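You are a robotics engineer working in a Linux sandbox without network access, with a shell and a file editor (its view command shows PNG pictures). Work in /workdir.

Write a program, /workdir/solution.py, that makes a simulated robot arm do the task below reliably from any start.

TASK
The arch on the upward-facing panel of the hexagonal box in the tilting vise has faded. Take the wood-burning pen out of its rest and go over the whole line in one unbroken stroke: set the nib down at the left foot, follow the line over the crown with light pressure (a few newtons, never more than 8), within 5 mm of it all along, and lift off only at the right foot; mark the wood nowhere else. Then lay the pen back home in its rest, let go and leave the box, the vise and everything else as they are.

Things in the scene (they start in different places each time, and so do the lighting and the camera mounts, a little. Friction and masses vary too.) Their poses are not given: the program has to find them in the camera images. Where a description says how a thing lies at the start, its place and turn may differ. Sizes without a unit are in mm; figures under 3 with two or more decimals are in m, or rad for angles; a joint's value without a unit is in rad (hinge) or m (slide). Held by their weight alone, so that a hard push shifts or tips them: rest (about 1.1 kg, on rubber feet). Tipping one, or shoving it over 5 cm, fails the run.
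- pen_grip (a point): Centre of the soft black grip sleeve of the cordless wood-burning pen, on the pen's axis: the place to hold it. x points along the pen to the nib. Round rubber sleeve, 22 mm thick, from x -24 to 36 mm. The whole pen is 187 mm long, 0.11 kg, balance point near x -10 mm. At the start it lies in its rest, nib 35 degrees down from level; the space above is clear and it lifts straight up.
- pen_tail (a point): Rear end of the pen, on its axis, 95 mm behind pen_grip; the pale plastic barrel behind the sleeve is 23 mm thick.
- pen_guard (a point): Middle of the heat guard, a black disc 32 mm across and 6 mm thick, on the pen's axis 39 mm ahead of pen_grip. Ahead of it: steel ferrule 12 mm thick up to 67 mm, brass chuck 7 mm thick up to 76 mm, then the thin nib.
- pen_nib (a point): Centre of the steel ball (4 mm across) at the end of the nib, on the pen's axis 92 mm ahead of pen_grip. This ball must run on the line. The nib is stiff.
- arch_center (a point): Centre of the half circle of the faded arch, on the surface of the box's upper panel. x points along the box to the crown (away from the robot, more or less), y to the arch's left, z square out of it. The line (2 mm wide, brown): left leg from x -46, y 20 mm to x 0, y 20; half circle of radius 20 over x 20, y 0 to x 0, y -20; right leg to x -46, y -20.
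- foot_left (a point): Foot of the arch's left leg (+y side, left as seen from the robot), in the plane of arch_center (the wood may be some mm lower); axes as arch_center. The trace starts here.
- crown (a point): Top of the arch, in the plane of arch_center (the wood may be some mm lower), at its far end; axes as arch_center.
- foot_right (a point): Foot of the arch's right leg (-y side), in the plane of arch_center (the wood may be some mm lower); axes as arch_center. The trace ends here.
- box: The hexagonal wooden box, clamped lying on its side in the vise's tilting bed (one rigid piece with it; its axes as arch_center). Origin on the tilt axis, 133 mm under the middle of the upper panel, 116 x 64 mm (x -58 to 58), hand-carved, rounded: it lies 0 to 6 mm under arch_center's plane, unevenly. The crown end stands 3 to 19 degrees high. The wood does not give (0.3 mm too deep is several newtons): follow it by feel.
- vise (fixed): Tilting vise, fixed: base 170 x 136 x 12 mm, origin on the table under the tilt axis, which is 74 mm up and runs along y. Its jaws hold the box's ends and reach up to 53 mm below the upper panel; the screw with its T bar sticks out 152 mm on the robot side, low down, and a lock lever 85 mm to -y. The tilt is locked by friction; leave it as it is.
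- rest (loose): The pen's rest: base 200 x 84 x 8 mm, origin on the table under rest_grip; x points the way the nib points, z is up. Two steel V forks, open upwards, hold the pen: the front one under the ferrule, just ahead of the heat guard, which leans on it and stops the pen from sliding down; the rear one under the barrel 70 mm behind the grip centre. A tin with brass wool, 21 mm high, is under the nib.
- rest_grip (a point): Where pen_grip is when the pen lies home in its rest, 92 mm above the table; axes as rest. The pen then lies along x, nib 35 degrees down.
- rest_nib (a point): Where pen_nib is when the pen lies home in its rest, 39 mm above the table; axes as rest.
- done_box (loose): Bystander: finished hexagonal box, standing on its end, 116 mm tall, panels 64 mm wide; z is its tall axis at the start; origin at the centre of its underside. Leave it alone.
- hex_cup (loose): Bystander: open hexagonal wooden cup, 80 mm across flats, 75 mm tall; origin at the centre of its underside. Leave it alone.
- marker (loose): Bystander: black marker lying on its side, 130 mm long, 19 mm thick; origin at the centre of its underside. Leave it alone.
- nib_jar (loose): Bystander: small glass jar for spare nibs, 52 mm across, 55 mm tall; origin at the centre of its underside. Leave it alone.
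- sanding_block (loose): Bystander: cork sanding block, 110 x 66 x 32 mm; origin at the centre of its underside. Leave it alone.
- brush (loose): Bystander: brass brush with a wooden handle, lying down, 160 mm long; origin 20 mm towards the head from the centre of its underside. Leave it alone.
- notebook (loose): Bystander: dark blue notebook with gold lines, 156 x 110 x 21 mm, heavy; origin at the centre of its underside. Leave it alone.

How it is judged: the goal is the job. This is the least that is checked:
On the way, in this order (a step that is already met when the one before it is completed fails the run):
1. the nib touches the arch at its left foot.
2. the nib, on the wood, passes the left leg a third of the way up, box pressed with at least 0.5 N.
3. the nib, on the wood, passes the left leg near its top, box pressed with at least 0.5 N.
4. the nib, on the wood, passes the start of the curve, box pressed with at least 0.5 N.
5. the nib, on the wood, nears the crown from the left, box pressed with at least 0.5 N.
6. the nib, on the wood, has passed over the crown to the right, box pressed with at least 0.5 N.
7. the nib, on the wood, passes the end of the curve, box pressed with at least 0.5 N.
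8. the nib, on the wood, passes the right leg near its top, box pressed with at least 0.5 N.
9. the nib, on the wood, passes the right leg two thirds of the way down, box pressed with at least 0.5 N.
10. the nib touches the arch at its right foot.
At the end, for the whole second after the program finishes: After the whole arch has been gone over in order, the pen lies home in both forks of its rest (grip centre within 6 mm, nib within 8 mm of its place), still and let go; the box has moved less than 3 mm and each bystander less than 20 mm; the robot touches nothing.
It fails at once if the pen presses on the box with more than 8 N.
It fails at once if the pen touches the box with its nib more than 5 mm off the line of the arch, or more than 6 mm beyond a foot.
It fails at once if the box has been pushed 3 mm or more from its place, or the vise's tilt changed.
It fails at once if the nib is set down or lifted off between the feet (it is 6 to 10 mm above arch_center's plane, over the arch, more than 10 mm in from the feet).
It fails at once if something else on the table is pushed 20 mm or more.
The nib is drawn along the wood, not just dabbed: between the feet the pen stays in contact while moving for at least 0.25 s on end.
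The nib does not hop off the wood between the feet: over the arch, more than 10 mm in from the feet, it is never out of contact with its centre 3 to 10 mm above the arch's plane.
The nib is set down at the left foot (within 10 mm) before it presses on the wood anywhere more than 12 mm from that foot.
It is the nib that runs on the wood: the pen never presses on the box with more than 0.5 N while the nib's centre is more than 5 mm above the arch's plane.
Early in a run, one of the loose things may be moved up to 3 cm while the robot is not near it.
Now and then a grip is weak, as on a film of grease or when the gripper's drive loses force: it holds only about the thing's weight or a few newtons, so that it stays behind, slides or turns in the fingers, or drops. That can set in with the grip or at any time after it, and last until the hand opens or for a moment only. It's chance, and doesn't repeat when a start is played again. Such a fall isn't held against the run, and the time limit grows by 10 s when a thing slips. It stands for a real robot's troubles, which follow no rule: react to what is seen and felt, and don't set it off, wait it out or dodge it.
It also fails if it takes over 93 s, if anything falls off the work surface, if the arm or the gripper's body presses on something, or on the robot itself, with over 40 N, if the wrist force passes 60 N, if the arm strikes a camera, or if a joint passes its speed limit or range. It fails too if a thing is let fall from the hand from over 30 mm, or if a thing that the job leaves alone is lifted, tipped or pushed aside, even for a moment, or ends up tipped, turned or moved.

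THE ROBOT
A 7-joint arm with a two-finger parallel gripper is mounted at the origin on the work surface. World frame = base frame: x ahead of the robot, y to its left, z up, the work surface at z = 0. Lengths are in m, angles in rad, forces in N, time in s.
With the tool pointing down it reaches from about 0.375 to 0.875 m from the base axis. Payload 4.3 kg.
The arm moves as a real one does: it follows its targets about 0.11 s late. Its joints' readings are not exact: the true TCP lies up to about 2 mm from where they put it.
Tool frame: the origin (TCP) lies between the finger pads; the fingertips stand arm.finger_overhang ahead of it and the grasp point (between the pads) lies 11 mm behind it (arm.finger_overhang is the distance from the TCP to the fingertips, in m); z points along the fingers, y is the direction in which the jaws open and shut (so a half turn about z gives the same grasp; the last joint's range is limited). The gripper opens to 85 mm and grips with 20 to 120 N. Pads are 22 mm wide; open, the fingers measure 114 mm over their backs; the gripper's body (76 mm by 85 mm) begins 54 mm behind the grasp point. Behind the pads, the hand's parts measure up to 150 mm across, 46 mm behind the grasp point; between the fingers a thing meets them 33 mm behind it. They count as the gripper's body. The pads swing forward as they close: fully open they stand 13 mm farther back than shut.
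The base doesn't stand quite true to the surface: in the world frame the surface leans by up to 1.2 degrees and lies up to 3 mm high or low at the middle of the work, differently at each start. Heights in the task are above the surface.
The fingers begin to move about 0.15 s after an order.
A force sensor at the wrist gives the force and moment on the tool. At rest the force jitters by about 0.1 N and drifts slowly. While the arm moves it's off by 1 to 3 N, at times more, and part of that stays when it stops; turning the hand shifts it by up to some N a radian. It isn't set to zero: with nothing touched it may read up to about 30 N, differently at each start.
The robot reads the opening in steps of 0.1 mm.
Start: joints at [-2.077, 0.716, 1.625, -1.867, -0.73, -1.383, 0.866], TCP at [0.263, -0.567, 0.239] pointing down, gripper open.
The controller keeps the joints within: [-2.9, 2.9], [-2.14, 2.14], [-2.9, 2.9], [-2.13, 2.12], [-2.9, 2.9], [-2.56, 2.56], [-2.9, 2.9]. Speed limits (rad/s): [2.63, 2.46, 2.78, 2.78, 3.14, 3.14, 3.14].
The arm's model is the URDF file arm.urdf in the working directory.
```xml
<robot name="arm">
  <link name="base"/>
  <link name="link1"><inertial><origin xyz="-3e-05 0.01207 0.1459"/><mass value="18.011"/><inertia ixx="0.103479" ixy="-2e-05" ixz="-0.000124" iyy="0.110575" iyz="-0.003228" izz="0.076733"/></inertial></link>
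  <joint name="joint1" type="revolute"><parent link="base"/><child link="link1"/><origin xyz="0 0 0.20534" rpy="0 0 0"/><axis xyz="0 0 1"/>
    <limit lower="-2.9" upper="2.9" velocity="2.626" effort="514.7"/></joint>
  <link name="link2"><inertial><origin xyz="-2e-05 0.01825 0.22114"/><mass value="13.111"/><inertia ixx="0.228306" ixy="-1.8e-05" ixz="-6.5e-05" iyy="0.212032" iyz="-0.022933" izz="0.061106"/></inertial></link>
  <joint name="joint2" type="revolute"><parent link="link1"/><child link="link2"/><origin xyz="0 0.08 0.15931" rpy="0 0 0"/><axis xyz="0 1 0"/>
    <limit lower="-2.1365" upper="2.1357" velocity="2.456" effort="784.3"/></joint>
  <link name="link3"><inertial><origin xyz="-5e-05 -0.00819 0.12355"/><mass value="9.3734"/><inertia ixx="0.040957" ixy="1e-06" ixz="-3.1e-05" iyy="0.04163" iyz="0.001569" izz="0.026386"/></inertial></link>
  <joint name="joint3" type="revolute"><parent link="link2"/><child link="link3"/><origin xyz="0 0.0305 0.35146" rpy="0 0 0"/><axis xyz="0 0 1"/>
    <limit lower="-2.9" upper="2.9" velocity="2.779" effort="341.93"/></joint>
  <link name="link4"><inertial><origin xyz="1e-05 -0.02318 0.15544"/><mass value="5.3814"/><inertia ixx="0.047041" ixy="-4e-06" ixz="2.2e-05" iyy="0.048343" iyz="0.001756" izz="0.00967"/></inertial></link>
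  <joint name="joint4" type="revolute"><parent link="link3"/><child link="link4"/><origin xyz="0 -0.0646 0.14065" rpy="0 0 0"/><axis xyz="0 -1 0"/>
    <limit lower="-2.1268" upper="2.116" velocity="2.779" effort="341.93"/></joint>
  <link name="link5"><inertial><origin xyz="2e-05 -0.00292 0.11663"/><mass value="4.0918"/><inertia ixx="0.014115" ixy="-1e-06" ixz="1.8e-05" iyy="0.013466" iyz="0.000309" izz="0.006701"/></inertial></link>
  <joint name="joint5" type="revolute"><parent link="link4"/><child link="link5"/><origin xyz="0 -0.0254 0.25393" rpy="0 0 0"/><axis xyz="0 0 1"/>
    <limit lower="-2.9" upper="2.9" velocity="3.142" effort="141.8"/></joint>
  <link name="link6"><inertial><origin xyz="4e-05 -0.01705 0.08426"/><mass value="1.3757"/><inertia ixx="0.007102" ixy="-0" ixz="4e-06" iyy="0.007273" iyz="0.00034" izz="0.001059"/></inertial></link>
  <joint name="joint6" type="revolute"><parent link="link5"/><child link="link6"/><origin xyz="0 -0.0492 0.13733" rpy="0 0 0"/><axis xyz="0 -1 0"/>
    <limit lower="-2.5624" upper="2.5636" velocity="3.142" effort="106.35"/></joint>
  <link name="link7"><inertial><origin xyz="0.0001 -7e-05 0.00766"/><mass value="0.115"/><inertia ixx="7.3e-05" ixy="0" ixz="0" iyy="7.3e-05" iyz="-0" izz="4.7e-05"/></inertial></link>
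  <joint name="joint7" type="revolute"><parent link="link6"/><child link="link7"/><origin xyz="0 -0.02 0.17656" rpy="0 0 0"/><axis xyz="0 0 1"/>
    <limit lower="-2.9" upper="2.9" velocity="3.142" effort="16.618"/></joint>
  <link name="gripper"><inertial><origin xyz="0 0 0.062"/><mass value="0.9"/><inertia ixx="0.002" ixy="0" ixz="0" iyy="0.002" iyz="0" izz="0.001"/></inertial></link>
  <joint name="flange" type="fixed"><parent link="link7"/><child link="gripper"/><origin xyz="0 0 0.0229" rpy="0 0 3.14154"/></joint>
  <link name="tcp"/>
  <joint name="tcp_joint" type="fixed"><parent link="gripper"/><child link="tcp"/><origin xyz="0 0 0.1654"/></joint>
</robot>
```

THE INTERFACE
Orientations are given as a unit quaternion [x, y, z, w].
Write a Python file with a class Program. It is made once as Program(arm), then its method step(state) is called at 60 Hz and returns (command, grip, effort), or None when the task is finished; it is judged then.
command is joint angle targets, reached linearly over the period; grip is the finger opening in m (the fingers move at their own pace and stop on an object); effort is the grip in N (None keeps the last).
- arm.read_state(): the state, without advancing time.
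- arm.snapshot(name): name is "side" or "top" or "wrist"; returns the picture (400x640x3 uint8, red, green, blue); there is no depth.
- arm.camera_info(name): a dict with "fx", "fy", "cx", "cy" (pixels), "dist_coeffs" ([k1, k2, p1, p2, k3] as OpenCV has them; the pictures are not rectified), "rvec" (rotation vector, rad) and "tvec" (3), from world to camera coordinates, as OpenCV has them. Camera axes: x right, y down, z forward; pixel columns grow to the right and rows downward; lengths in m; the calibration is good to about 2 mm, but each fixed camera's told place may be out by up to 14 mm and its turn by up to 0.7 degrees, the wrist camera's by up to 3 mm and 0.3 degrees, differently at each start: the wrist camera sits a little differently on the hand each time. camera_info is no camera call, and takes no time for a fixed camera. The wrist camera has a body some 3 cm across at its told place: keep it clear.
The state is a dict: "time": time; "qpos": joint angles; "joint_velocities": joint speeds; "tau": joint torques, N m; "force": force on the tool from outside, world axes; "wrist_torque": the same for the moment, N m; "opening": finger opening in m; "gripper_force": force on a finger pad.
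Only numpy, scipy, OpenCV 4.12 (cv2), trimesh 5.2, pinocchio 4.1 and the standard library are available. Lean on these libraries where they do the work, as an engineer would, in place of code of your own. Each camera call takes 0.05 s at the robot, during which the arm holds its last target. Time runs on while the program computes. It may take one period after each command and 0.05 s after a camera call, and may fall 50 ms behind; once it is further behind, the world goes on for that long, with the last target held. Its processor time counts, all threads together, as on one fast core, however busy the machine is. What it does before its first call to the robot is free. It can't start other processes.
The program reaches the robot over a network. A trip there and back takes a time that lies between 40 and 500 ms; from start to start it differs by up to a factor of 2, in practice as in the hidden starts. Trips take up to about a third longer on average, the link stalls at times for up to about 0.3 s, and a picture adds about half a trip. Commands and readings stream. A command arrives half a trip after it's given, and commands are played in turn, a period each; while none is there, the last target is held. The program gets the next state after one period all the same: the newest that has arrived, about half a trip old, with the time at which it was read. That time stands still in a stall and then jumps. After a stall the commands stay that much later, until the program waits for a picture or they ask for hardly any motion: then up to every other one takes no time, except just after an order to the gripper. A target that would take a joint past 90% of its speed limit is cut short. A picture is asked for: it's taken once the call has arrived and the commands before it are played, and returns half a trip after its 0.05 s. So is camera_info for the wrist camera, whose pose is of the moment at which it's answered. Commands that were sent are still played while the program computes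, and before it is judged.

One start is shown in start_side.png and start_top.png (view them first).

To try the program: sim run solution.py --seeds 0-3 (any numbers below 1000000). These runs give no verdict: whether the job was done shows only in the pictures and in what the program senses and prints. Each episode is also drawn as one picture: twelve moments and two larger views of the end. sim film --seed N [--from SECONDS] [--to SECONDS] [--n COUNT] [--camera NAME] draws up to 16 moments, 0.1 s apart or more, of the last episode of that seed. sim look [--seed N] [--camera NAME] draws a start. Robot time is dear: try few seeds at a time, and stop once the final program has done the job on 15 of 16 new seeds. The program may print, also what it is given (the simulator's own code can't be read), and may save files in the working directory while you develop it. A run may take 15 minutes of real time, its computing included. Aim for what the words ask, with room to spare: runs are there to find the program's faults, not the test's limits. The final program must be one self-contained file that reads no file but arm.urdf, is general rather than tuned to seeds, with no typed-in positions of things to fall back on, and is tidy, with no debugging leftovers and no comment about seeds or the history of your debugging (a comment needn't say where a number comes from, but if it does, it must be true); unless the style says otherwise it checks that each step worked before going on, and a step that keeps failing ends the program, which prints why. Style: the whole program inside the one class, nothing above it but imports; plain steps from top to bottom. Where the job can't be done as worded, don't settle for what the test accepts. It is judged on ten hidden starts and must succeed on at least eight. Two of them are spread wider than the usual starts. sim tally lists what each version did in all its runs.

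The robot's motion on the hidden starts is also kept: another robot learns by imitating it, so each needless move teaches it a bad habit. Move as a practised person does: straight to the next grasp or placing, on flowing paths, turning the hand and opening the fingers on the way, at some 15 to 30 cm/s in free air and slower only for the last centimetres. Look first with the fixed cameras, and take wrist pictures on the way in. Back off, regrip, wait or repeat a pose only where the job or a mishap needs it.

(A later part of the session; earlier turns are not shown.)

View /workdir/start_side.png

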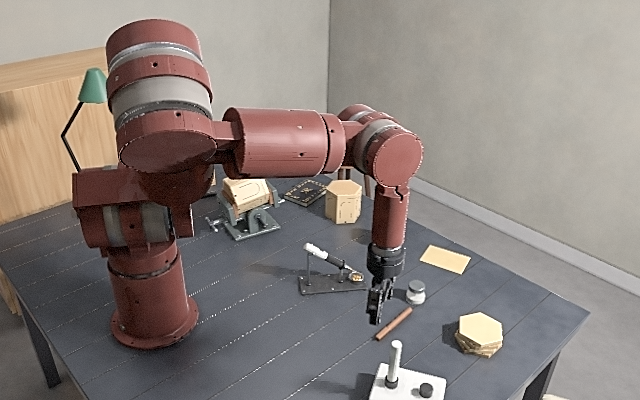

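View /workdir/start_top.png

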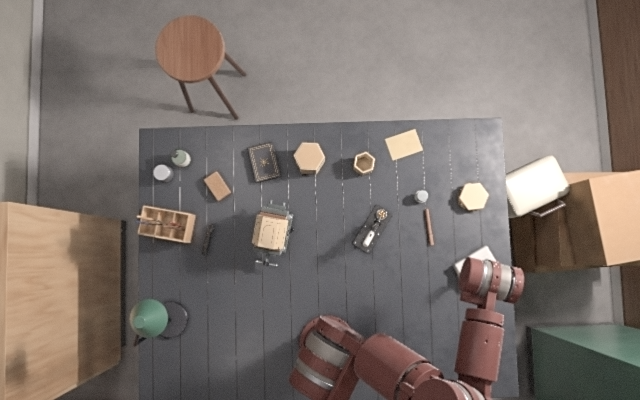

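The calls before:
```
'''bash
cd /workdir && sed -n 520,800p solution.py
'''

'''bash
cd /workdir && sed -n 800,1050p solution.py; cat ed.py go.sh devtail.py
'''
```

```text
        q, free = self.q.copy(), [0, 1, 3, 4, 5, 6]
        q[2] = elbow
        for _ in range(25):
            at = self.hand(q)
            error = np.concatenate([target[:3, 3] - at[:3, 3], pin.log3(target[:3, :3] @ at[:3, :3].T)])
            if np.abs(error).max() < 1e-6:
                return q if np.all(np.abs(q) < self.model.upperPositionLimit - 0.01) else None
            change = np.linalg.solve(self.jacobian(q)[:, free], error)
            q[free] += change * min(1, 0.4 / np.abs(change).max())
        return None

    def elbow_for(self, hand):
        """The third joint's angle: elbow upright, or swung aside where the arm would fold up or stretch out."""
        return np.interp(self.wrist_radius(hand), [0.28, 0.36, 0.45, 0.53, 0.72, 0.85], [-1.25, -0.75, -0.35, 0, 0, 1])

    def wrist_radius(self, hand):
        return np.linalg.norm(self.backed_off(hand, 0.365)[:2, 3])

    def hand(self, q):
        pin.framesForwardKinematics(self.model, self.data, np.asarray(q))
        return self.data.oMf[self.tcp].homogeneous

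    def jacobian(self, q):
        return pin.computeFrameJacobian(self.model, self.data, q, self.tcp, pin.LOCAL_WORLD_ALIGNED)

    def nib_at(self, q):
        """Where the nib is, in the arch's axes."""
        return self.apply(np.linalg.inv(self.arch) @ self.hand(q) @ self.pen_in_hand, self.NIB)

    # ---------------------------------------------------------------- poses of the hand

    def writing_grasp(self, pen):
        """The hand on the pen, slanted so that the wrist camera sees the nib."""
        return pen @ self.pose([self.HOLD_AT, 0, 0], self.turn(0, np.radians(-22)) @ self.DOWN) @ self.pose([0, 0, 0.011])

    def pickup_grasp(self, pen):
        """The hand on a stray pen, shallow enough for the fingertips to clear the table."""
        heading = self.turn(np.arctan2(pen[1, 0], pen[0, 0]), np.clip(np.arcsin(-pen[2, 0]) - 0.4, -0.2, 0.3))
        return self.pose(self.apply(pen, np.array([self.HOLD_AT, 0, 0])), heading @ self.DOWN) @ self.pose([0, 0, 0.001])

    def writing_pose(self, arch, point):
        """The hand with the nib at a point given in the arch's axes."""
        pen = arch @ self.pose(point, self.turn(0, self.slant)) @ self.pose(-self.NIB)
        return pen @ np.linalg.inv(self.pen_in_hand)

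    def laying_pose(self):
        """The hand with the pen just above its hard forks, and the guard just behind the front one."""
        gap = 0.0015 if self.taken_from_rest and not self.slip.any() else 0.004
        pen = self.raised(self.rest @ self.pen_in_rest @ self.pose([-0.0007, 0, 0]), gap)
        return pen @ np.linalg.inv(self.shifted_pen(self.gripped_as, self.slip))

    def way_up(self, hand):
        """Two poses straight above the given one, the second high enough to pass over everything."""
        return [self.raised(hand, share * max(0.32 - hand[2, 3], 0.01)) for share in (0.5, 1)]

    def gate(self, low, high):
        """The pose, on the way between a low and a high one, from which the hand has to be up to clear the box."""
        distance = max(np.linalg.norm((high - low)[:2, 3]), 0.01)
        room = np.linalg.norm((self.box - low)[:2, 3]) - 0.28
        gate = self.between(low, high, np.clip(room / distance, 0, 0.5))
        return self.raised(gate, high[2, 3] - gate[2, 3])

    # ---------------------------------------------------------------- finding things roughly

    def spot_pens(self, view, lie, score, twist):
        """The three likeliest places of a pen that lies as given, turned by up to twist from straight ahead."""
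        barrel = self.apply(lie, np.array([-0.06, 0, 0]))
        size = 0.008 * view["info"]["fx"] / (view["pose"][2, 3] - barrel[2])
        blobs = cv2.GaussianBlur(view["pale"], (0, 0), size) - cv2.blur(view["pale"], (round(10 * size),) * 2)
        if view["info"] is self.wrist_info:
            blobs[self.FINGER_ROW:] = 0
        ahead, aside, yaw = self.grid(np.linspace(-0.024, 0.024, 7) - barrel[0], [-0.002, 0.002],
                                      np.arange(-twist, twist, 0.1)).T
        around = np.c_[ahead * np.cos(yaw) - aside * np.sin(yaw), ahead * np.sin(yaw) + aside * np.cos(yaw), yaw]
        places = (self.peaks(view, blobs * (view["yellow"] < 0.09), barrel[2], 20)[:, None] + around).reshape(-1, 3)
        scores, guesses = score(view, places, lie), []
        while len(guesses) < 3 and scores.max(initial=0) > 0:
            guesses.append(self.best_place(places, scores))
            scores[np.linalg.norm(places[:, :2] - guesses[-1][:2, 3], axis=1) < 0.05] = 0
        return guesses

    def spot_stray_pen(self, view):
        """The pen's pose wherever it lies: in its rest, on the table or across something. None if it is not seen."""
        def guesses():
            yield self.rest @ self.pen_in_rest
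            for lie in (self.pen_on_table, self.pose([0, 0, 0.045], self.turn(0, 0.2)), self.pen_in_rest):
                for place in self.spot_pens(view, lie, self.stray_pen_score, np.pi)[:2]:
                    yield self.search(lambda places: self.stray_pen_score(view, places, lie), place, 0.01, 0.15) @ lie

        best, most = None, 0.5
        for guess in guesses():
            pen, found = self.fit_pen([view], guess, [0.005, 0.003, 0.004, 0.06, 0.05])
            if found > most and self.has_pen_colours(view, pen):
                best, most = pen, found + 0.05
            if most > 0.75:
                break
        return best

    def has_pen_colours(self, view, pen):
        """Whether the picture shows a colourless pale barrel, a dark sleeve and a brass chuck where they belong."""
        def along(layer, start, end, ys):
            points = self.apply(pen, self.grid(np.linspace(start, end, 10), ys, [0]))
            return self.sample(view[layer], self.project(view, points))

        across = [-0.007, 0, 0.007]
        barrel, sleeve = along("pale", -0.088, -0.03, across), along("pale", -0.018, 0.03, across)
        tint = np.median(along("yellow", -0.088, -0.03, across))
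        return (pen[2, 3] > 0 and np.percentile(barrel, 25) > np.percentile(sleeve, 80) + 0.25 and tint < 0.08
                and np.median(along("yellow", 0.069, 0.075, [0])) > np.median(along("yellow", -0.018, 0.03, across)) + 0.03)

    def pen_score(self, view, places, lie):
        """A pale barrel, darker on both sides and behind, with a dark sleeve ahead of it."""
        def pale(xs, ys):
            return self.probe(view, "pale", places, self.apply(lie, self.grid(xs, ys, [0]))).mean(1)

        barrel = np.minimum(pale([-0.085, -0.07], [-0.004, 0.004]), pale([-0.06, -0.033], [-0.004, 0.004]))
        beside = np.maximum(pale([-0.085, -0.055, -0.035], [-0.021]), pale([-0.085, -0.055, -0.035], [0.021]))
        sleeve = pale([-0.015, -0.003, 0.012, 0.028], [0])
        behind = pale([-0.115], [0])
        return np.tanh(np.maximum(barrel - [beside, sleeve, behind], 0) / [[0.7], [1.0], [0.4]]).prod(0)

    def stray_pen_score(self, view, places, lie):
        """A pen whose brass chuck is yellower than all else about it."""
        def yellow(xs, ys):
            return self.probe(view, "yellow", places, self.apply(lie, self.grid(xs, ys, [0]))).mean(1)

        chuck = yellow([0.068, 0.076], [-0.003, 0.003])
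        others = yellow([-0.06, 0.03], [-0.02, 0.02])
        return self.pen_score(view, places, lie) * np.clip(chuck - others + 0.01, 0, 0.06)

    def wool_score(self, view, places):
        """A lone yellow spot where the rest has its brass wool."""
        wool = self.probe(view, "yellow", places, self.circle(self.TIN, 0.011, 8)[1:]).mean(1)
        around = self.probe(view, "yellow", places, self.circle(self.TIN, 0.036, 12)[1:])
        return np.maximum(wool - np.sort(around, 1)[:, -3], 0)

    def loaded_rest_score(self, view, places, lie):
        return self.pen_score(view, places, lie) * self.wool_score(view, places)

    def spot_rest(self, view, guess, loaded):
        """The rest near a guess: by the pen and the wool or, when it is empty, by the wool and the bright screws."""
        if loaded:
            return self.search(lambda places: self.loaded_rest_score(view, places, self.pen_in_rest), guess)
        dots = cv2.GaussianBlur(view["pale"], (0, 0), 2.5) - cv2.GaussianBlur(view["pale"], (0, 0), 6)
        view["dots"] = cv2.GaussianBlur(np.clip(dots, 0, 0.25), (0, 0), 3)
        return self.search(lambda places: self.wool_score(view, places)
                           * (0.1 + self.probe(view, "dots", places, self.SCREWS).mean(1)), guess)

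    def spot_box(self, view):
        """A square of wood with a reddish lid and the vise's green jaw at its far end."""
        red, green, blue = cv2.split(cv2.GaussianBlur(view["image"].astype(np.float32), (0, 0), 0.8))
        view["wood"] = np.clip((view["yellow"] - 0.05) / 0.08, 0, 1)
        view["green"] = (green - 0.7 * red - 0.3 * blue) / (green + 20)
        shifts, across = np.linspace(-0.016, 0.016, 5), np.linspace(-0.06, 0.06, 5)
        around = self.grid(shifts, shifts, np.radians(np.arange(-52, 53, 4)))
        places = (self.peaks(view, cv2.GaussianBlur(view["wood"], (0, 0), 9), 0.18, 7)[:, None] + around).reshape(-1, 3)

        def mean(layer, xs, ys, z):
            return self.probe(view, layer, places, self.grid(xs, ys, [z])).mean(1)

        outside = (mean("wood", [-0.083, 0.083], across, 0.17) + mean("wood", across, [-0.078, 0.078], 0.16)) / 2
        jaw, lid = mean("green", [0.089], 0.6 * across, 0.17), mean("green", [0.062], 0.6 * across, 0.19)
        panel = mean("green", [0], 0.6 * across, 0.19)
        ends = np.clip(jaw - lid, -0.1, 0.1) + np.clip(panel - lid, -0.05, 0.05)
        return self.best_place(places, (mean("wood", across, across, 0.18) - outside) * (1 + 6 * ends))

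    def spot_arch(self, view):
        """The thin dark line of the right shape on the panel that faces up."""
        grey = view["grey"]
        closed = cv2.morphologyEx(grey, cv2.MORPH_CLOSE, np.ones((9, 9)))
        on_wood = cv2.blur(view["yellow"], (9, 9)) > 0.03
        line = ((closed - grey > 0.06 * closed) & on_wood).astype(np.uint8)
        view["line"] = np.exp(-cv2.distanceTransform(1 - line, cv2.DIST_L2, 3) / 3)
        points = np.array([self.line(s) for s in np.linspace(0, self.LENGTH, 17)])
        blank = np.r_[self.grid([-0.04, -0.02, 0], [0], [0]), self.grid([-0.052], [-0.02, 0.02], [0])]
        arch = self.arch_pose(np.eye(4), np.radians(11))

        def score(places):
            return (self.probe(view, "line", places, self.apply(arch, points)).mean(1)
                    - 0.5 * self.probe(view, "line", places, self.apply(arch, blank)).mean(1))

        self.box = self.search(score, self.box)
        return self.box @ arch

    def spot_clear_place(self, view):
        """A bare patch of the table with room for pen and hand, away from the vise and otherwise near the rest."""
        smooth = cv2.medianBlur(view["pale"], 3)
        view["clutter"] = np.clip(cv2.morphologyEx(smooth, cv2.MORPH_GRADIENT, np.ones((3, 3))) - 0.08, 0, 0.2)
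        radius, bearing = self.grid(np.arange(0.46, 0.65, 0.02), np.arange(-0.9, 0.9, 0.03)).T
        places = np.c_[radius * np.cos(bearing), radius * np.sin(bearing), bearing]
        places = places[np.linalg.norm(places[:, :2] - self.box[:2, 3], axis=1) > 0.22]
        patch = self.grid(np.arange(-0.15, 0.13, 0.01), np.arange(-0.09, 0.091, 0.01), [0])
        distance = np.linalg.norm(places[:, :2] - self.rest[:2, 3], axis=1)
        return self.best_place(places, -self.probe(view, "clutter", places, patch).mean(1) - 0.003 * distance)

    def search(self, score, guess, shift=0.065, twist=0.3):
        """The best place on the table near a guess, on a coarse grid and then on a fine one."""
        for reach, stride, angle in ((shift, 0.005, twist), (0.006, 0.0015, 0.3 * twist)):
            shifts = np.arange(-reach, reach + stride / 2, stride)
            places = self.grid(shifts, shifts, np.linspace(-angle, angle, 7))
            places += [*guess[:2, 3], np.arctan2(guess[1, 0], guess[0, 0])]
            guess = self.best_place(places, score(places))
        return guess

    def peaks(self, view, layer, z, count):
        """The strongest peaks of a layer that lie within reach, as places (x, y, 0)."""
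        rows, columns = np.nonzero((layer == cv2.dilate(layer, np.ones((7, 7)))) & (layer > 0.1 * layer.max()))
        points = self.unproject(view, np.c_[columns, rows], z) * [1, 1, 0]
        near = (np.abs(np.linalg.norm(points, axis=1) - 0.6) < 0.32) & (points[:, 0] > 0.15)
        return points[near][np.argsort(-layer[rows, columns][near])[:count]]

    def probe(self, view, layer, places, points):
        """A layer's values at a thing's points, for each place (x, y, yaw) at which the thing might stand."""
        cos, sin = np.cos(places[:, 2:]), np.sin(places[:, 2:])
        x, y, z = points.T
        world = np.broadcast_arrays(places[:, :1] + cos * x - sin * y, places[:, 1:2] + sin * x + cos * y, z)
        return self.sample(view[layer], self.project(view, np.stack(world, -1)))

    def best_place(self, places, scores):
        x, y, yaw = places[np.argmax(scores)]
        return self.pose([x, y, 0], self.turn(yaw))

    # ---------------------------------------------------------------- measuring things closely

    def calibrate_camera(self, views):
        """Corrects the wrist camera's place on the hand by where it sees the pads of the open fingers."""
        x, inner, outer, tip, root = 0.0107, 0.0426, 0.0496, -0.0088, -0.0437
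        edges = np.array([[[-0.007, inner, tip + 0.002], [0.007, inner, tip + 0.002]],
                          [[-x, inner, -0.012], [-x, inner, -0.028]],
                          [[x, inner, -0.012], [x, inner, -0.040]],
                          [[x, outer, -0.010], [x, outer, -0.040]],
                          [[x, inner + 0.002, tip], [x, outer - 0.001, tip]],
                          [[x, inner + 0.002, root], [x, outer - 0.001, root]]])
        lines = [np.linspace(*(edge * [1, side, 1]), 6) for edge in edges for side in (-1, 1)]
        shift, found = self.fit([dict(view, pose=self.mount) for view in views],
                                lambda shift, view: [(line - shift, 0) for line in lines], [0.0016] * 3, (16, 2, 2))
        if found > 0.45:
            self.mount[:3, 3] += shift
            for view in views:
                view["pose"] = view["hand"] @ self.mount

    def measure_rest(self, view, guess, loaded):
        """Updates the rest's pose, searching around the guess if it is not there. Tells whether it was seen."""
        height, lean = (0.005, 0.004) if loaded else (0.0005, 0.001)
        rest, found = self.fit_rest(view, guess, loaded, [0.002, 0.002, height / 2, lean, lean, 0.01])
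        if found < 0.6:
            moved = self.raised(self.spot_rest(view, guess, loaded), guess[2, 3])
            elsewhere = self.fit_rest(view, moved, loaded, [0.004, 0.004, height, lean, lean, 0.05])
            if elsewhere[1] > found + 0.1:
                rest, found = elsewhere
        # The arm returns to a place more exactly than it measures one: keep the old pose unless the rest has moved.
        if found > 0.45 and (loaded or np.abs(self.apply(rest, self.SCREWS) - self.apply(guess, self.SCREWS)).max() > 0.003):
            self.rest = rest
        return found > 0.45

    def fit_rest(self, view, guess, loaded, spread):
        marks = [(self.circle(self.TIN, 0.0213, 28), 1)] + [(self.circle(screw, 0.003, 6), 0) for screw in self.SCREWS]
        parts = self.BARREL + self.COLLAR + self.POINT if loaded else []

        def outline(x, view):
            rest = guess @ self.nudge(x)
            return ([(self.apply(rest, line), kind) for line, kind in marks]
                    + self.pen_outline(rest @ self.pen_in_rest, view, parts))

        x, found = self.fit([view], outline, spread, (12, 3, 2))
        return guess @ self.nudge(x), found

    def measure_arch(self, views, guess):
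        """Updates the arch's pose from its line and the ends of its legs. Tells whether it was seen well.

        The parameters are the pose (6), a sideways error allowed to all but the last and closest view (2),
        and the heights of the uneven wood along the line (9).
        """
        along, knots = np.linspace(0, self.LENGTH, 63), np.linspace(0, self.LENGTH, 9)
        flat = np.array([self.line(s) for s in along])
        leg_end = self.grid([0], np.linspace(-0.0005, 0.0005, 5), [0])

        def outline(x, view):
            arch = guess @ self.nudge(x[:6]) @ self.pose([0, 0, 0] if view is views[-1] else [x[6], x[7], 0])
            line = np.c_[flat[:, :2], np.interp(along, knots, x[8:])]
            return [(self.apply(arch, line[1:-1]), -1)] + [(self.apply(arch, foot + leg_end), 0) for foot in line[[0, -1]]]
```

```text
            return [(self.apply(arch, line[1:-1]), -1)] + [(self.apply(arch, foot + leg_end), 0) for foot in line[[0, -1]]]

        spread = [0.004, 0.004, 0.008, 0.008, 0.1, 0.05] + [0.0007] * 2 + [0.001] * 9
        x, found = self.fit(views, outline, spread, (12, 3, 2))
        arch = guess @ self.nudge(x[:6])
        good = found > 0.7 and 0.18 < arch[2, 3] < 0.225 and self.in_plain_view(views[0], self.apply(arch, flat))
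        if good:
            self.arch = arch
        return good

    def in_plain_view(self, view, points):
        """Whether the points are in the picture, most of them at least, and none is hidden by the held pen."""
        pixels = self.project(view, points)
        stations = np.linspace(0, self.NIB[0], 24)
        pen = self.project(view, self.apply(view["hand"] @ self.pen_in_hand, self.grid(stations, [0], [0])))
        half_widths = np.interp(stations, [0.033, 0.035, 0.044, 0.046, 0.068, 0.078], [32, 42, 42, 20, 20, 10])
        gaps = np.abs(pixels[:, None] - pen)
        return np.mean(pixels[:, 1] > 3) > 0.75 and not np.any((gaps[..., 0] < half_widths) & (gaps[..., 1] < 6))

    def measure_held_pen(self, view, slipped=False):
        """Updates the pen's slip (x, y, z, pitch, yaw) since it was gripped. Tells whether the pen was seen."""
        view = dict(view, pose=self.mount)

        def attempt(start, spread, reaches):
            def outline(x, view):
                pen = self.shifted_pen(self.gripped_as, start + x)
                ball = self.circle([0, 0, 0], 0.002, 16)[8:] @ view["pose"][:3, :3].T + self.apply(pen, self.NIB)
                ribs = [(line[::2], 1) for line, _ in self.pen_outline(pen, view, self.RIBS)]
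                return self.pen_outline(pen, view, self.COLLAR + self.SLEEVE_AND_GUARD + self.POINT) + ribs + [(ball, 0)]

            x, found = self.fit([view], outline, spread, reaches)
            return start + x, found

        slip = self.slip
        shift, found = attempt(slip, [0.0007, 0.0004, 0.0003, 0.004, 0.003], (4, 2))
        for pitch in (0, -0.2, 0.2, -0.4, 0.4):
            other, other_found = attempt(self.slip + [0, 0, 0, pitch, 0], [0.005, 0.0004, 0.004, 0.08, 0.003], (28, 8, 2, 2))
            # One picture tells little about depth, so a small change has to fit much better to count as a slip.
            large = np.any(np.abs(other - self.slip)[[0, 2, 3]] > [0.0015, 0.0035, 0.04])
            if other_found > found + (0.04 if large or slipped else 0.15):
                shift, found, slip = other, other_found, other * [1, 0, 1, 1, 0]
            if found > 0.58:
                break
        seen = found > 0.5
        if seen:
            self.slip, self.pen_in_hand = slip, self.shifted_pen(self.gripped_as, shift)
        self.askew = not seen or abs(self.slip[3]) > 0.5
        return seen

    def fit_pen(self, views, guess, spread):
        """The pose of a pen that is not in the hand, and the share of its outline that was found."""
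        parts = self.BARREL + self.COLLAR + self.SLEEVE_AND_GUARD + self.POINT
        x, found = self.fit(views, lambda x, view: self.pen_outline(self.shifted_pen(guess, x), view, parts),
                            spread, (16, 3, 2))
        return self.shifted_pen(guess, x), found

    def pen_outline(self, pen, view, parts):
        """The edges that a camera sees of the pen's round parts: both sides of a length, the near side of a rim."""
        _, y, z = self.apply(np.linalg.inv(pen), view["pose"][:3, 3])
        facing, lines = np.arctan2(z, y), []
        for start, end, radius in parts:
            half = np.arccos(min(radius / np.hypot(y, z), 1))
            if start == end:
                runs = [(start, facing + half * np.linspace(-0.8, 0.8, 9))]
            else:
                runs = [(np.linspace(start, end, 2 + int((end - start) / 0.004)), facing + a) for a in (-half, half)]
            for x, angle in runs:
                line = np.stack(np.broadcast_arrays(x, radius * np.cos(angle), radius * np.sin(angle)), 1)
                lines.append((self.apply(pen, line), 0))
        return lines

    def fit(self, views, outline, spread, reaches):
        """Fits a model to the pictures; returns its parameters and the least share of its lines found in one.

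        outline(parameters, view) lists the model's lines, each with its kind: 0 an edge, 1 a light stripe,
        -1 a dark one. The parameters are expected near zero, within spread. Each round looks a reach, in
        pixels, to either side of the lines: the wide rounds search, the narrow ones refine by least squares.
        """
        spread = np.array(spread)
        x, unit = np.zeros(len(spread)), np.eye(len(spread))

        def pieces(x, view):
            lines = outline(x * spread, view)
            starts = self.project(view, np.vstack([line[:-1] for line, _ in lines]))
            ends = self.project(view, np.vstack([line[1:] for line, _ in lines]))
            kinds = np.concatenate([[kind] * (len(line) - 1) for line, kind in lines])
            return (starts + ends) / 2, ends - starts, kinds

        for reach in reaches:
            steps, strength, slopes = np.arange(-reach, reach + 0.1, 0.25), [], []
            for view in views:
                middle, along, kinds = pieces(x, view)
                across = along[:, ::-1] * [1, -1] / np.linalg.norm(along, axis=1, keepdims=True)
                seen = np.all((middle > 3) & (middle < [636, 365]), 1)
                moved = np.array([pieces(x + 0.01 * d, view)[0] - middle for d in unit])
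                slopes.append((moved * across).sum(2).T[seen] / 0.01)
                strength.append(self.line_strength(view, middle, along, across, kinds, reach)[seen])
            counts = [len(rows) for rows in slopes]
            strength, slopes = np.vstack(strength), np.vstack(slopes)
            if len(slopes) < 15:
                return x * spread, 0.0
            if reach > 4:
                x = x + self.likeliest_change(strength, slopes, x)
                continue
            best = np.argmax(strength * np.exp(-0.5 * (steps / reach) ** 2), 1)
            offsets, change = steps[best], 0 * x
            trust = np.clip(strength[np.arange(len(best)), best] / 0.1 - 0.2, 0, 1)
            for scale in np.geomspace(reach, 0.8, 5):
                weights = 2 * trust / (1 + ((offsets - slopes @ change) / scale) ** 2) ** 2
                change = np.linalg.solve(slopes.T * weights @ slopes + unit, slopes.T @ (weights * offsets) - x)
            x = x + change
        matches = np.split(trust * (np.abs(offsets - slopes @ change) < 1), np.cumsum(counts))
        return x * spread, min(match.mean() for match in matches if len(match))

    def likeliest_change(self, strength, slopes, x):
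        """Annealed random search for the change of parameters that lays the most lines on the picture's."""
        count, width = strength.shape
        clear = np.tanh(np.maximum(strength, 0) / 0.25)
        cloud = self.random.normal(size=(1500, len(x))) * self.random.uniform(0, 1.4, (1500, 1))
        for blur in (3, 2, 1, 0.5):
            table = np.pad(cv2.GaussianBlur(clear, (0, 1), 4 * blur), ((0, 0), (1, 1)))
            columns = np.clip(4 * cloud @ slopes.T + width / 2 + 1, 0, width + 1).astype(int)
            score = table[np.arange(count), columns].sum(1) - 0.2 * ((x + cloud) ** 2).sum(1)
            best = cloud[np.argsort(-score)[:40]]
            jitter = np.linalg.inv(slopes.T @ slopes / count / (0.5 * blur) ** 2 + 9 * np.eye(len(x)))
            cloud = np.repeat(best, 20, 0) + self.random.multivariate_normal(0 * x, jitter, 800)
        return best[0]

    def line_strength(self, view, middle, along, across, kinds, reach):
        """How clearly the picture shows each piece of a line, at every quarter pixel to either side of it."""
        offsets = np.arange(-reach - 4, reach + 4.1, 0.25)[:, None] * across[:, None]
        shade = np.mean([self.sample(view["grey"], (middle + k * along)[:, None] + offsets) for k in (-0.25, 0.25)], 0)
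        far_left, left, centre, right, far_right = (shade[:, k:k + 8 * reach + 1] for k in (0, 12, 16, 20, 32))
        stripe = (left + centre + right) / 3 - (far_left + far_right) / 2
        stripe = kinds[:, None] * stripe - np.abs(far_left - far_right) / 4
        level = ndimage.uniform_filter1d(shade, 33, axis=1)[:, 16:-16] + 20
        return np.where(kinds[:, None] == 0, np.abs(right - left), stripe) / level

    # ---------------------------------------------------------------- cameras

    def look(self, name):
        image = self.arm.snapshot(name)
        before, self.state = self.state, self.arm.read_state()
        hand = self.hand((before["qpos"] + self.state["qpos"]) / 2)
        info = self.wrist_info if name == "wrist" else self.arm.camera_info(name)
        red, green, blue = cv2.split(cv2.GaussianBlur(image.astype(np.float32), (0, 0), 0.6))
        return {"image": image, "info": info, "hand": hand,
                "pose": hand @ self.mount if name == "wrist" else self.camera_pose(info),
                "grey": (red + green + blue) / 3,
                "pale": np.log(np.minimum(red, blue) + 10),
                "yellow": (green - blue - np.maximum(red - 1.25 * green, 0)) / (green + 20)}

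    def camera_pose(self, info):
        return np.linalg.inv(self.pose(info["tvec"], pin.exp3(np.array(info["rvec"], float))))

    @staticmethod
    def project(view, points):
        pose, info = view["pose"], view["info"]
        local = (points - pose[:3, 3]) @ pose[:3, :3]
        flat = local[..., :2] / np.maximum(local[..., 2:], 1e-3)
        flat = flat * (1 + info["dist_coeffs"][0] * np.minimum(flat[..., :1] ** 2 + flat[..., 1:] ** 2, 2))
        return flat * [info["fx"], info["fy"]] + [info["cx"], info["cy"]]

    @staticmethod
    def unproject(view, pixels, z):
        pose, info = view["pose"], view["info"]
        matrix = np.array([[info["fx"], 0, info["cx"]], [0, info["fy"], info["cy"]], [0, 0, 1]])
        flat = cv2.undistortPoints(np.array(pixels, float).reshape(-1, 1, 2), matrix, np.array(info["dist_coeffs"]))[:, 0]
        rays = np.c_[flat, np.ones(len(flat))] @ pose[:3, :3].T
        return pose[:3, 3] + rays * (z - pose[2, 3]) / rays[:, 2:]

    @staticmethod
    def sample(layer, pixels):
        return ndimage.map_coordinates(layer, [pixels[..., 1], pixels[..., 0]], order=1, mode="nearest")

    # ---------------------------------------------------------------- geometry

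    def line(self, s):
        """The point of the arch at distance s along it from the left foot, in the arch's axes."""
        angle = np.clip((s - self.LEG) / self.RADIUS, 0, np.pi)
        down_leg = max(self.LEG - s, s - self.LENGTH + self.LEG, 0)
        return np.array([self.RADIUS * np.sin(angle) - down_leg, self.RADIUS * np.cos(angle), 0])

    def arch_pose(self, box, tilt):
        """The arch of a box whose outline, seen from above, is centred on the given place."""
        return box @ self.pose([-0.005, 0, 0.074 + 0.135 * np.cos(tilt)], self.turn(0, -tilt))

    def shifted_pen(self, pen, x):
        """The pen moved by (x, y, z, pitch, yaw) about the place where it is held."""
        return pen @ self.pose([self.HOLD_AT, 0, 0]) @ self.nudge(np.insert(x, 3, 0)) @ self.pose([-self.HOLD_AT, 0, 0])

    @staticmethod
    def pose(position, rotation=np.eye(3)):
        pose = np.eye(4)
        pose[:3, :3], pose[:3, 3] = rotation, position
        return pose

    def nudge(self, x):
        return self.pose(x[:3], pin.exp3(x[3:]))

    def raised(self, pose, height):
        return self.pose([0, 0, height]) @ pose

    def backed_off(self, hand, distance):
        return hand @ self.pose([0, 0, -distance])

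    def between(self, start, end, share):
        return self.from_polar((1 - share) * self.to_polar(start) + share * self.to_polar(end))

    def to_polar(self, hand):
        """A pose of the hand as radius, bearing and height, and its roll, pitch and yaw from facing outwards."""
        x, y, z = hand[:3, 3]
        bearing = np.arctan2(y, x)
        return np.r_[np.hypot(x, y), bearing, z, pin.rpy.matrixToRpy(self.turn(-bearing) @ hand[:3, :3] @ self.DOWN)]

    def from_polar(self, polar):
        radius, bearing, z, roll, pitch, yaw = polar
        return self.pose([radius * np.cos(bearing), radius * np.sin(bearing), z],
                         pin.rpy.rpyToMatrix(roll, pitch, bearing + yaw) @ self.DOWN)

    @staticmethod
    def turn(yaw, dip=0.0):
        return pin.rpy.rpyToMatrix(0.0, dip, yaw)

    @staticmethod
    def apply(pose, points):
        return points @ pose[:3, :3].T + pose[:3, 3]

    @staticmethod
    def grid(*axes):
        return np.stack(np.meshgrid(*axes, indexing="ij"), -1).reshape(-1, len(axes)).astype(float)

    @staticmethod
    def circle(centre, radius, count):
        angles = np.linspace(0, 2 * np.pi, count + 1)
        return centre + radius * np.c_[np.cos(angles), np.sin(angles), 0 * angles]
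import re
def method(name,text):
    s=open('solution.py').read()
    m=re.search(r'^    def %s\(.*?(?=^    def |^    @|^    # ---|\Z)'%name,s,re.S|re.M); assert m,name
    open('solution.py','w').write(s[:m.start()]+(text.strip('\n')+'\n\n' if text else '')+s[m.end():])
def sub(a,b):
    s=open('solution.py').read(); assert a in s,a; open('solution.py','w').write(s.replace(a,b))
cat solution.py devtail.py > dev.py; [ -n "$2" ] && echo "$2" >> dev.py; sim run dev.py --seeds $1 | tee last.txt
python - <<'P'
import re,os
for s,f in re.findall(r'seed (\d+): (?:(?!\nseed).)*?(d/run_\d+.pkl)',open('last.txt').read(),re.S): os.replace(f,f'd/s{s}.pkl')
P

import pickle, sys, time
np.set_printoptions(precision=2,suppress=True,linewidth=200)
Base=Program
class Program(Base):
    def __init__(s,arm):
        super().__init__(arm); s.log=[]; s.views=[]; s.dbg=None; s.fits=[]; s.state={'time':0}
    def look(s,name):
        v=super().look(name); v['id']=len(s.views); s.views.append(v); v['time']=s.state['time']; v['cmd']=s.hand(s.q)
        v['vars']={k:getattr(s,k).copy() for k in ('rest','box','arch','pen_in_hand','mount','q') if hasattr(s,k)}
        if sys._getframe(1).f_code.co_name=='find_pen': pickle.dump({k:v[k] for k in ('image','info','hand','pose')},open('d/stray_%d_%d.pkl'%(abs(s.views[0]['info']['tvec'][0])*1e6,v['id']),'wb'))
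        return v
    def fit(s,views,outline,spread,reaches):
        t=time.process_time(); x,sup=super().fit(views,outline,spread,reaches); n=sys._getframe(1).f_code.co_name
        if VERBOSE: print('%.1f'%s.state['time'],n,x*1e3,'%.2f'%sup,'%.3f'%(time.process_time()-t))
        s.fits.append((n,sup,[(v['id'],[s.project(v,l) for l,_ in outline(x,v)]) for v in views])); return x,sup
    def step(s,st):
        try: r=super().step(st)
        except Exception:
            import traceback; print(traceback.format_exc()); r=None
        g=s.steps; tag=[]
        while g is not None and hasattr(g,'gi_code'): tag.append(g.gi_code.co_name); fr=g.gi_frame if tag[-1]!='steer' else fr; g=g.gi_yieldfrom
        loc={k:np.copy(v) for k,v in fr.f_locals.items() if k in('aim','wood','speed','lead','sunk')} if fr else {}
        if 'sunk' in loc: loc.update(s=s.along,at=s.nib_at(st['qpos']),force=(st['force']-s.no_force)@s.arch[:3,:3])
        s.log.append(dict(st,cmd=s.q.copy(),grip=s.grip,hold=s.holding,loc=loc,tag='/'.join(tag[1:])))
        if r is None or (st['time']>90 and not hasattr(s,'saved')):
            S=[l for l in s.log if 'sunk' in l['loc']]
            if S:
                F=np.array([l['loc']['force'] for l in S]); k=np.array([l['loc']['s']>.001 for l in S]); k[-1]=True; W=np.array([l['loc']['wood'] for l in S])*1e3
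                print('stroke %.1f-%.1f Fn min %.1f |F| max %.1f wood %.1f [%.1f %.1f] sunk %.1f rot'%(S[0]['time'],S[-1]['time'],F[k,2].min(),np.linalg.norm(F,axis=1).max(),W[0],W.min(),W.max(),1e3*max(l['loc']['sunk'] for l in S)),57.3*s.arch[:3,:3].T@pin.log3(s.hand(S[-1]['qpos'])[:3,:3]@s.attitude.T),'tilt %.1f'%(57.3*np.arcsin(s.arch[2,0])))
            if getattr(s,'pen',None) is not None: print('pen off home',(np.linalg.inv(s.rest@s.pen_in_rest)@s.pen)[:3,3]*1e3,'slip',getattr(s,'slip',0)*1e3,'weak pad ticks',sum(l['hold'] and l['gripper_force']<50 for l in s.log))
            print(' '.join('%s:%.2f'%(n.split('_')[-1][:4],u) for n,u,_ in s.fits))
            s.saved=1; f='d/run_%d.pkl'%(abs(s.views[0]['info']['tvec'][0])*1e6); print(f)
            pickle.dump(dict(log=s.log,fits=s.fits,views=[{k:v[k] for k in ('image','info','hand','pose','id','time','vars','cmd')} for v in s.views],**{k:getattr(s,k,None) for k in ('rest','box','arch','pen_in_hand','mount')}),open(f,'wb'))
        return r
VERBOSE=False
FAULT=None
Dev=Program
class Program(Dev):
    # injected faults: (step name, seconds into it, duration, opening, hide pad force); CHECK: pictures during the stroke
    t0=None; over=False; nextchk=0.002
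    def step(s,st):
        on=FAULT and s.t0 is not None and not s.over and 0<st['time']-s.t0-FAULT[1]
        if on and FAULT[4] and st['time']-s.t0-FAULT[1]<FAULT[2]+.7: st=dict(st,gripper_force=78.)
        r=super().step(st)
        if r is None: return r
        if CHECK and 'follow' in s.log[-1]['tag'] and s.along>s.nextchk:
            s.nextchk+=.0252; s.look('wrist')
        if FAULT and s.t0 is None and FAULT[0] in s.log[-1]['tag']: s.t0=st['time']
        if on and r[1]>0: s.over=True
        elif on and st['time']-s.t0-FAULT[1]<FAULT[2]: return r[0],FAULT[3],r[2]
        return r
CHECK=False
```

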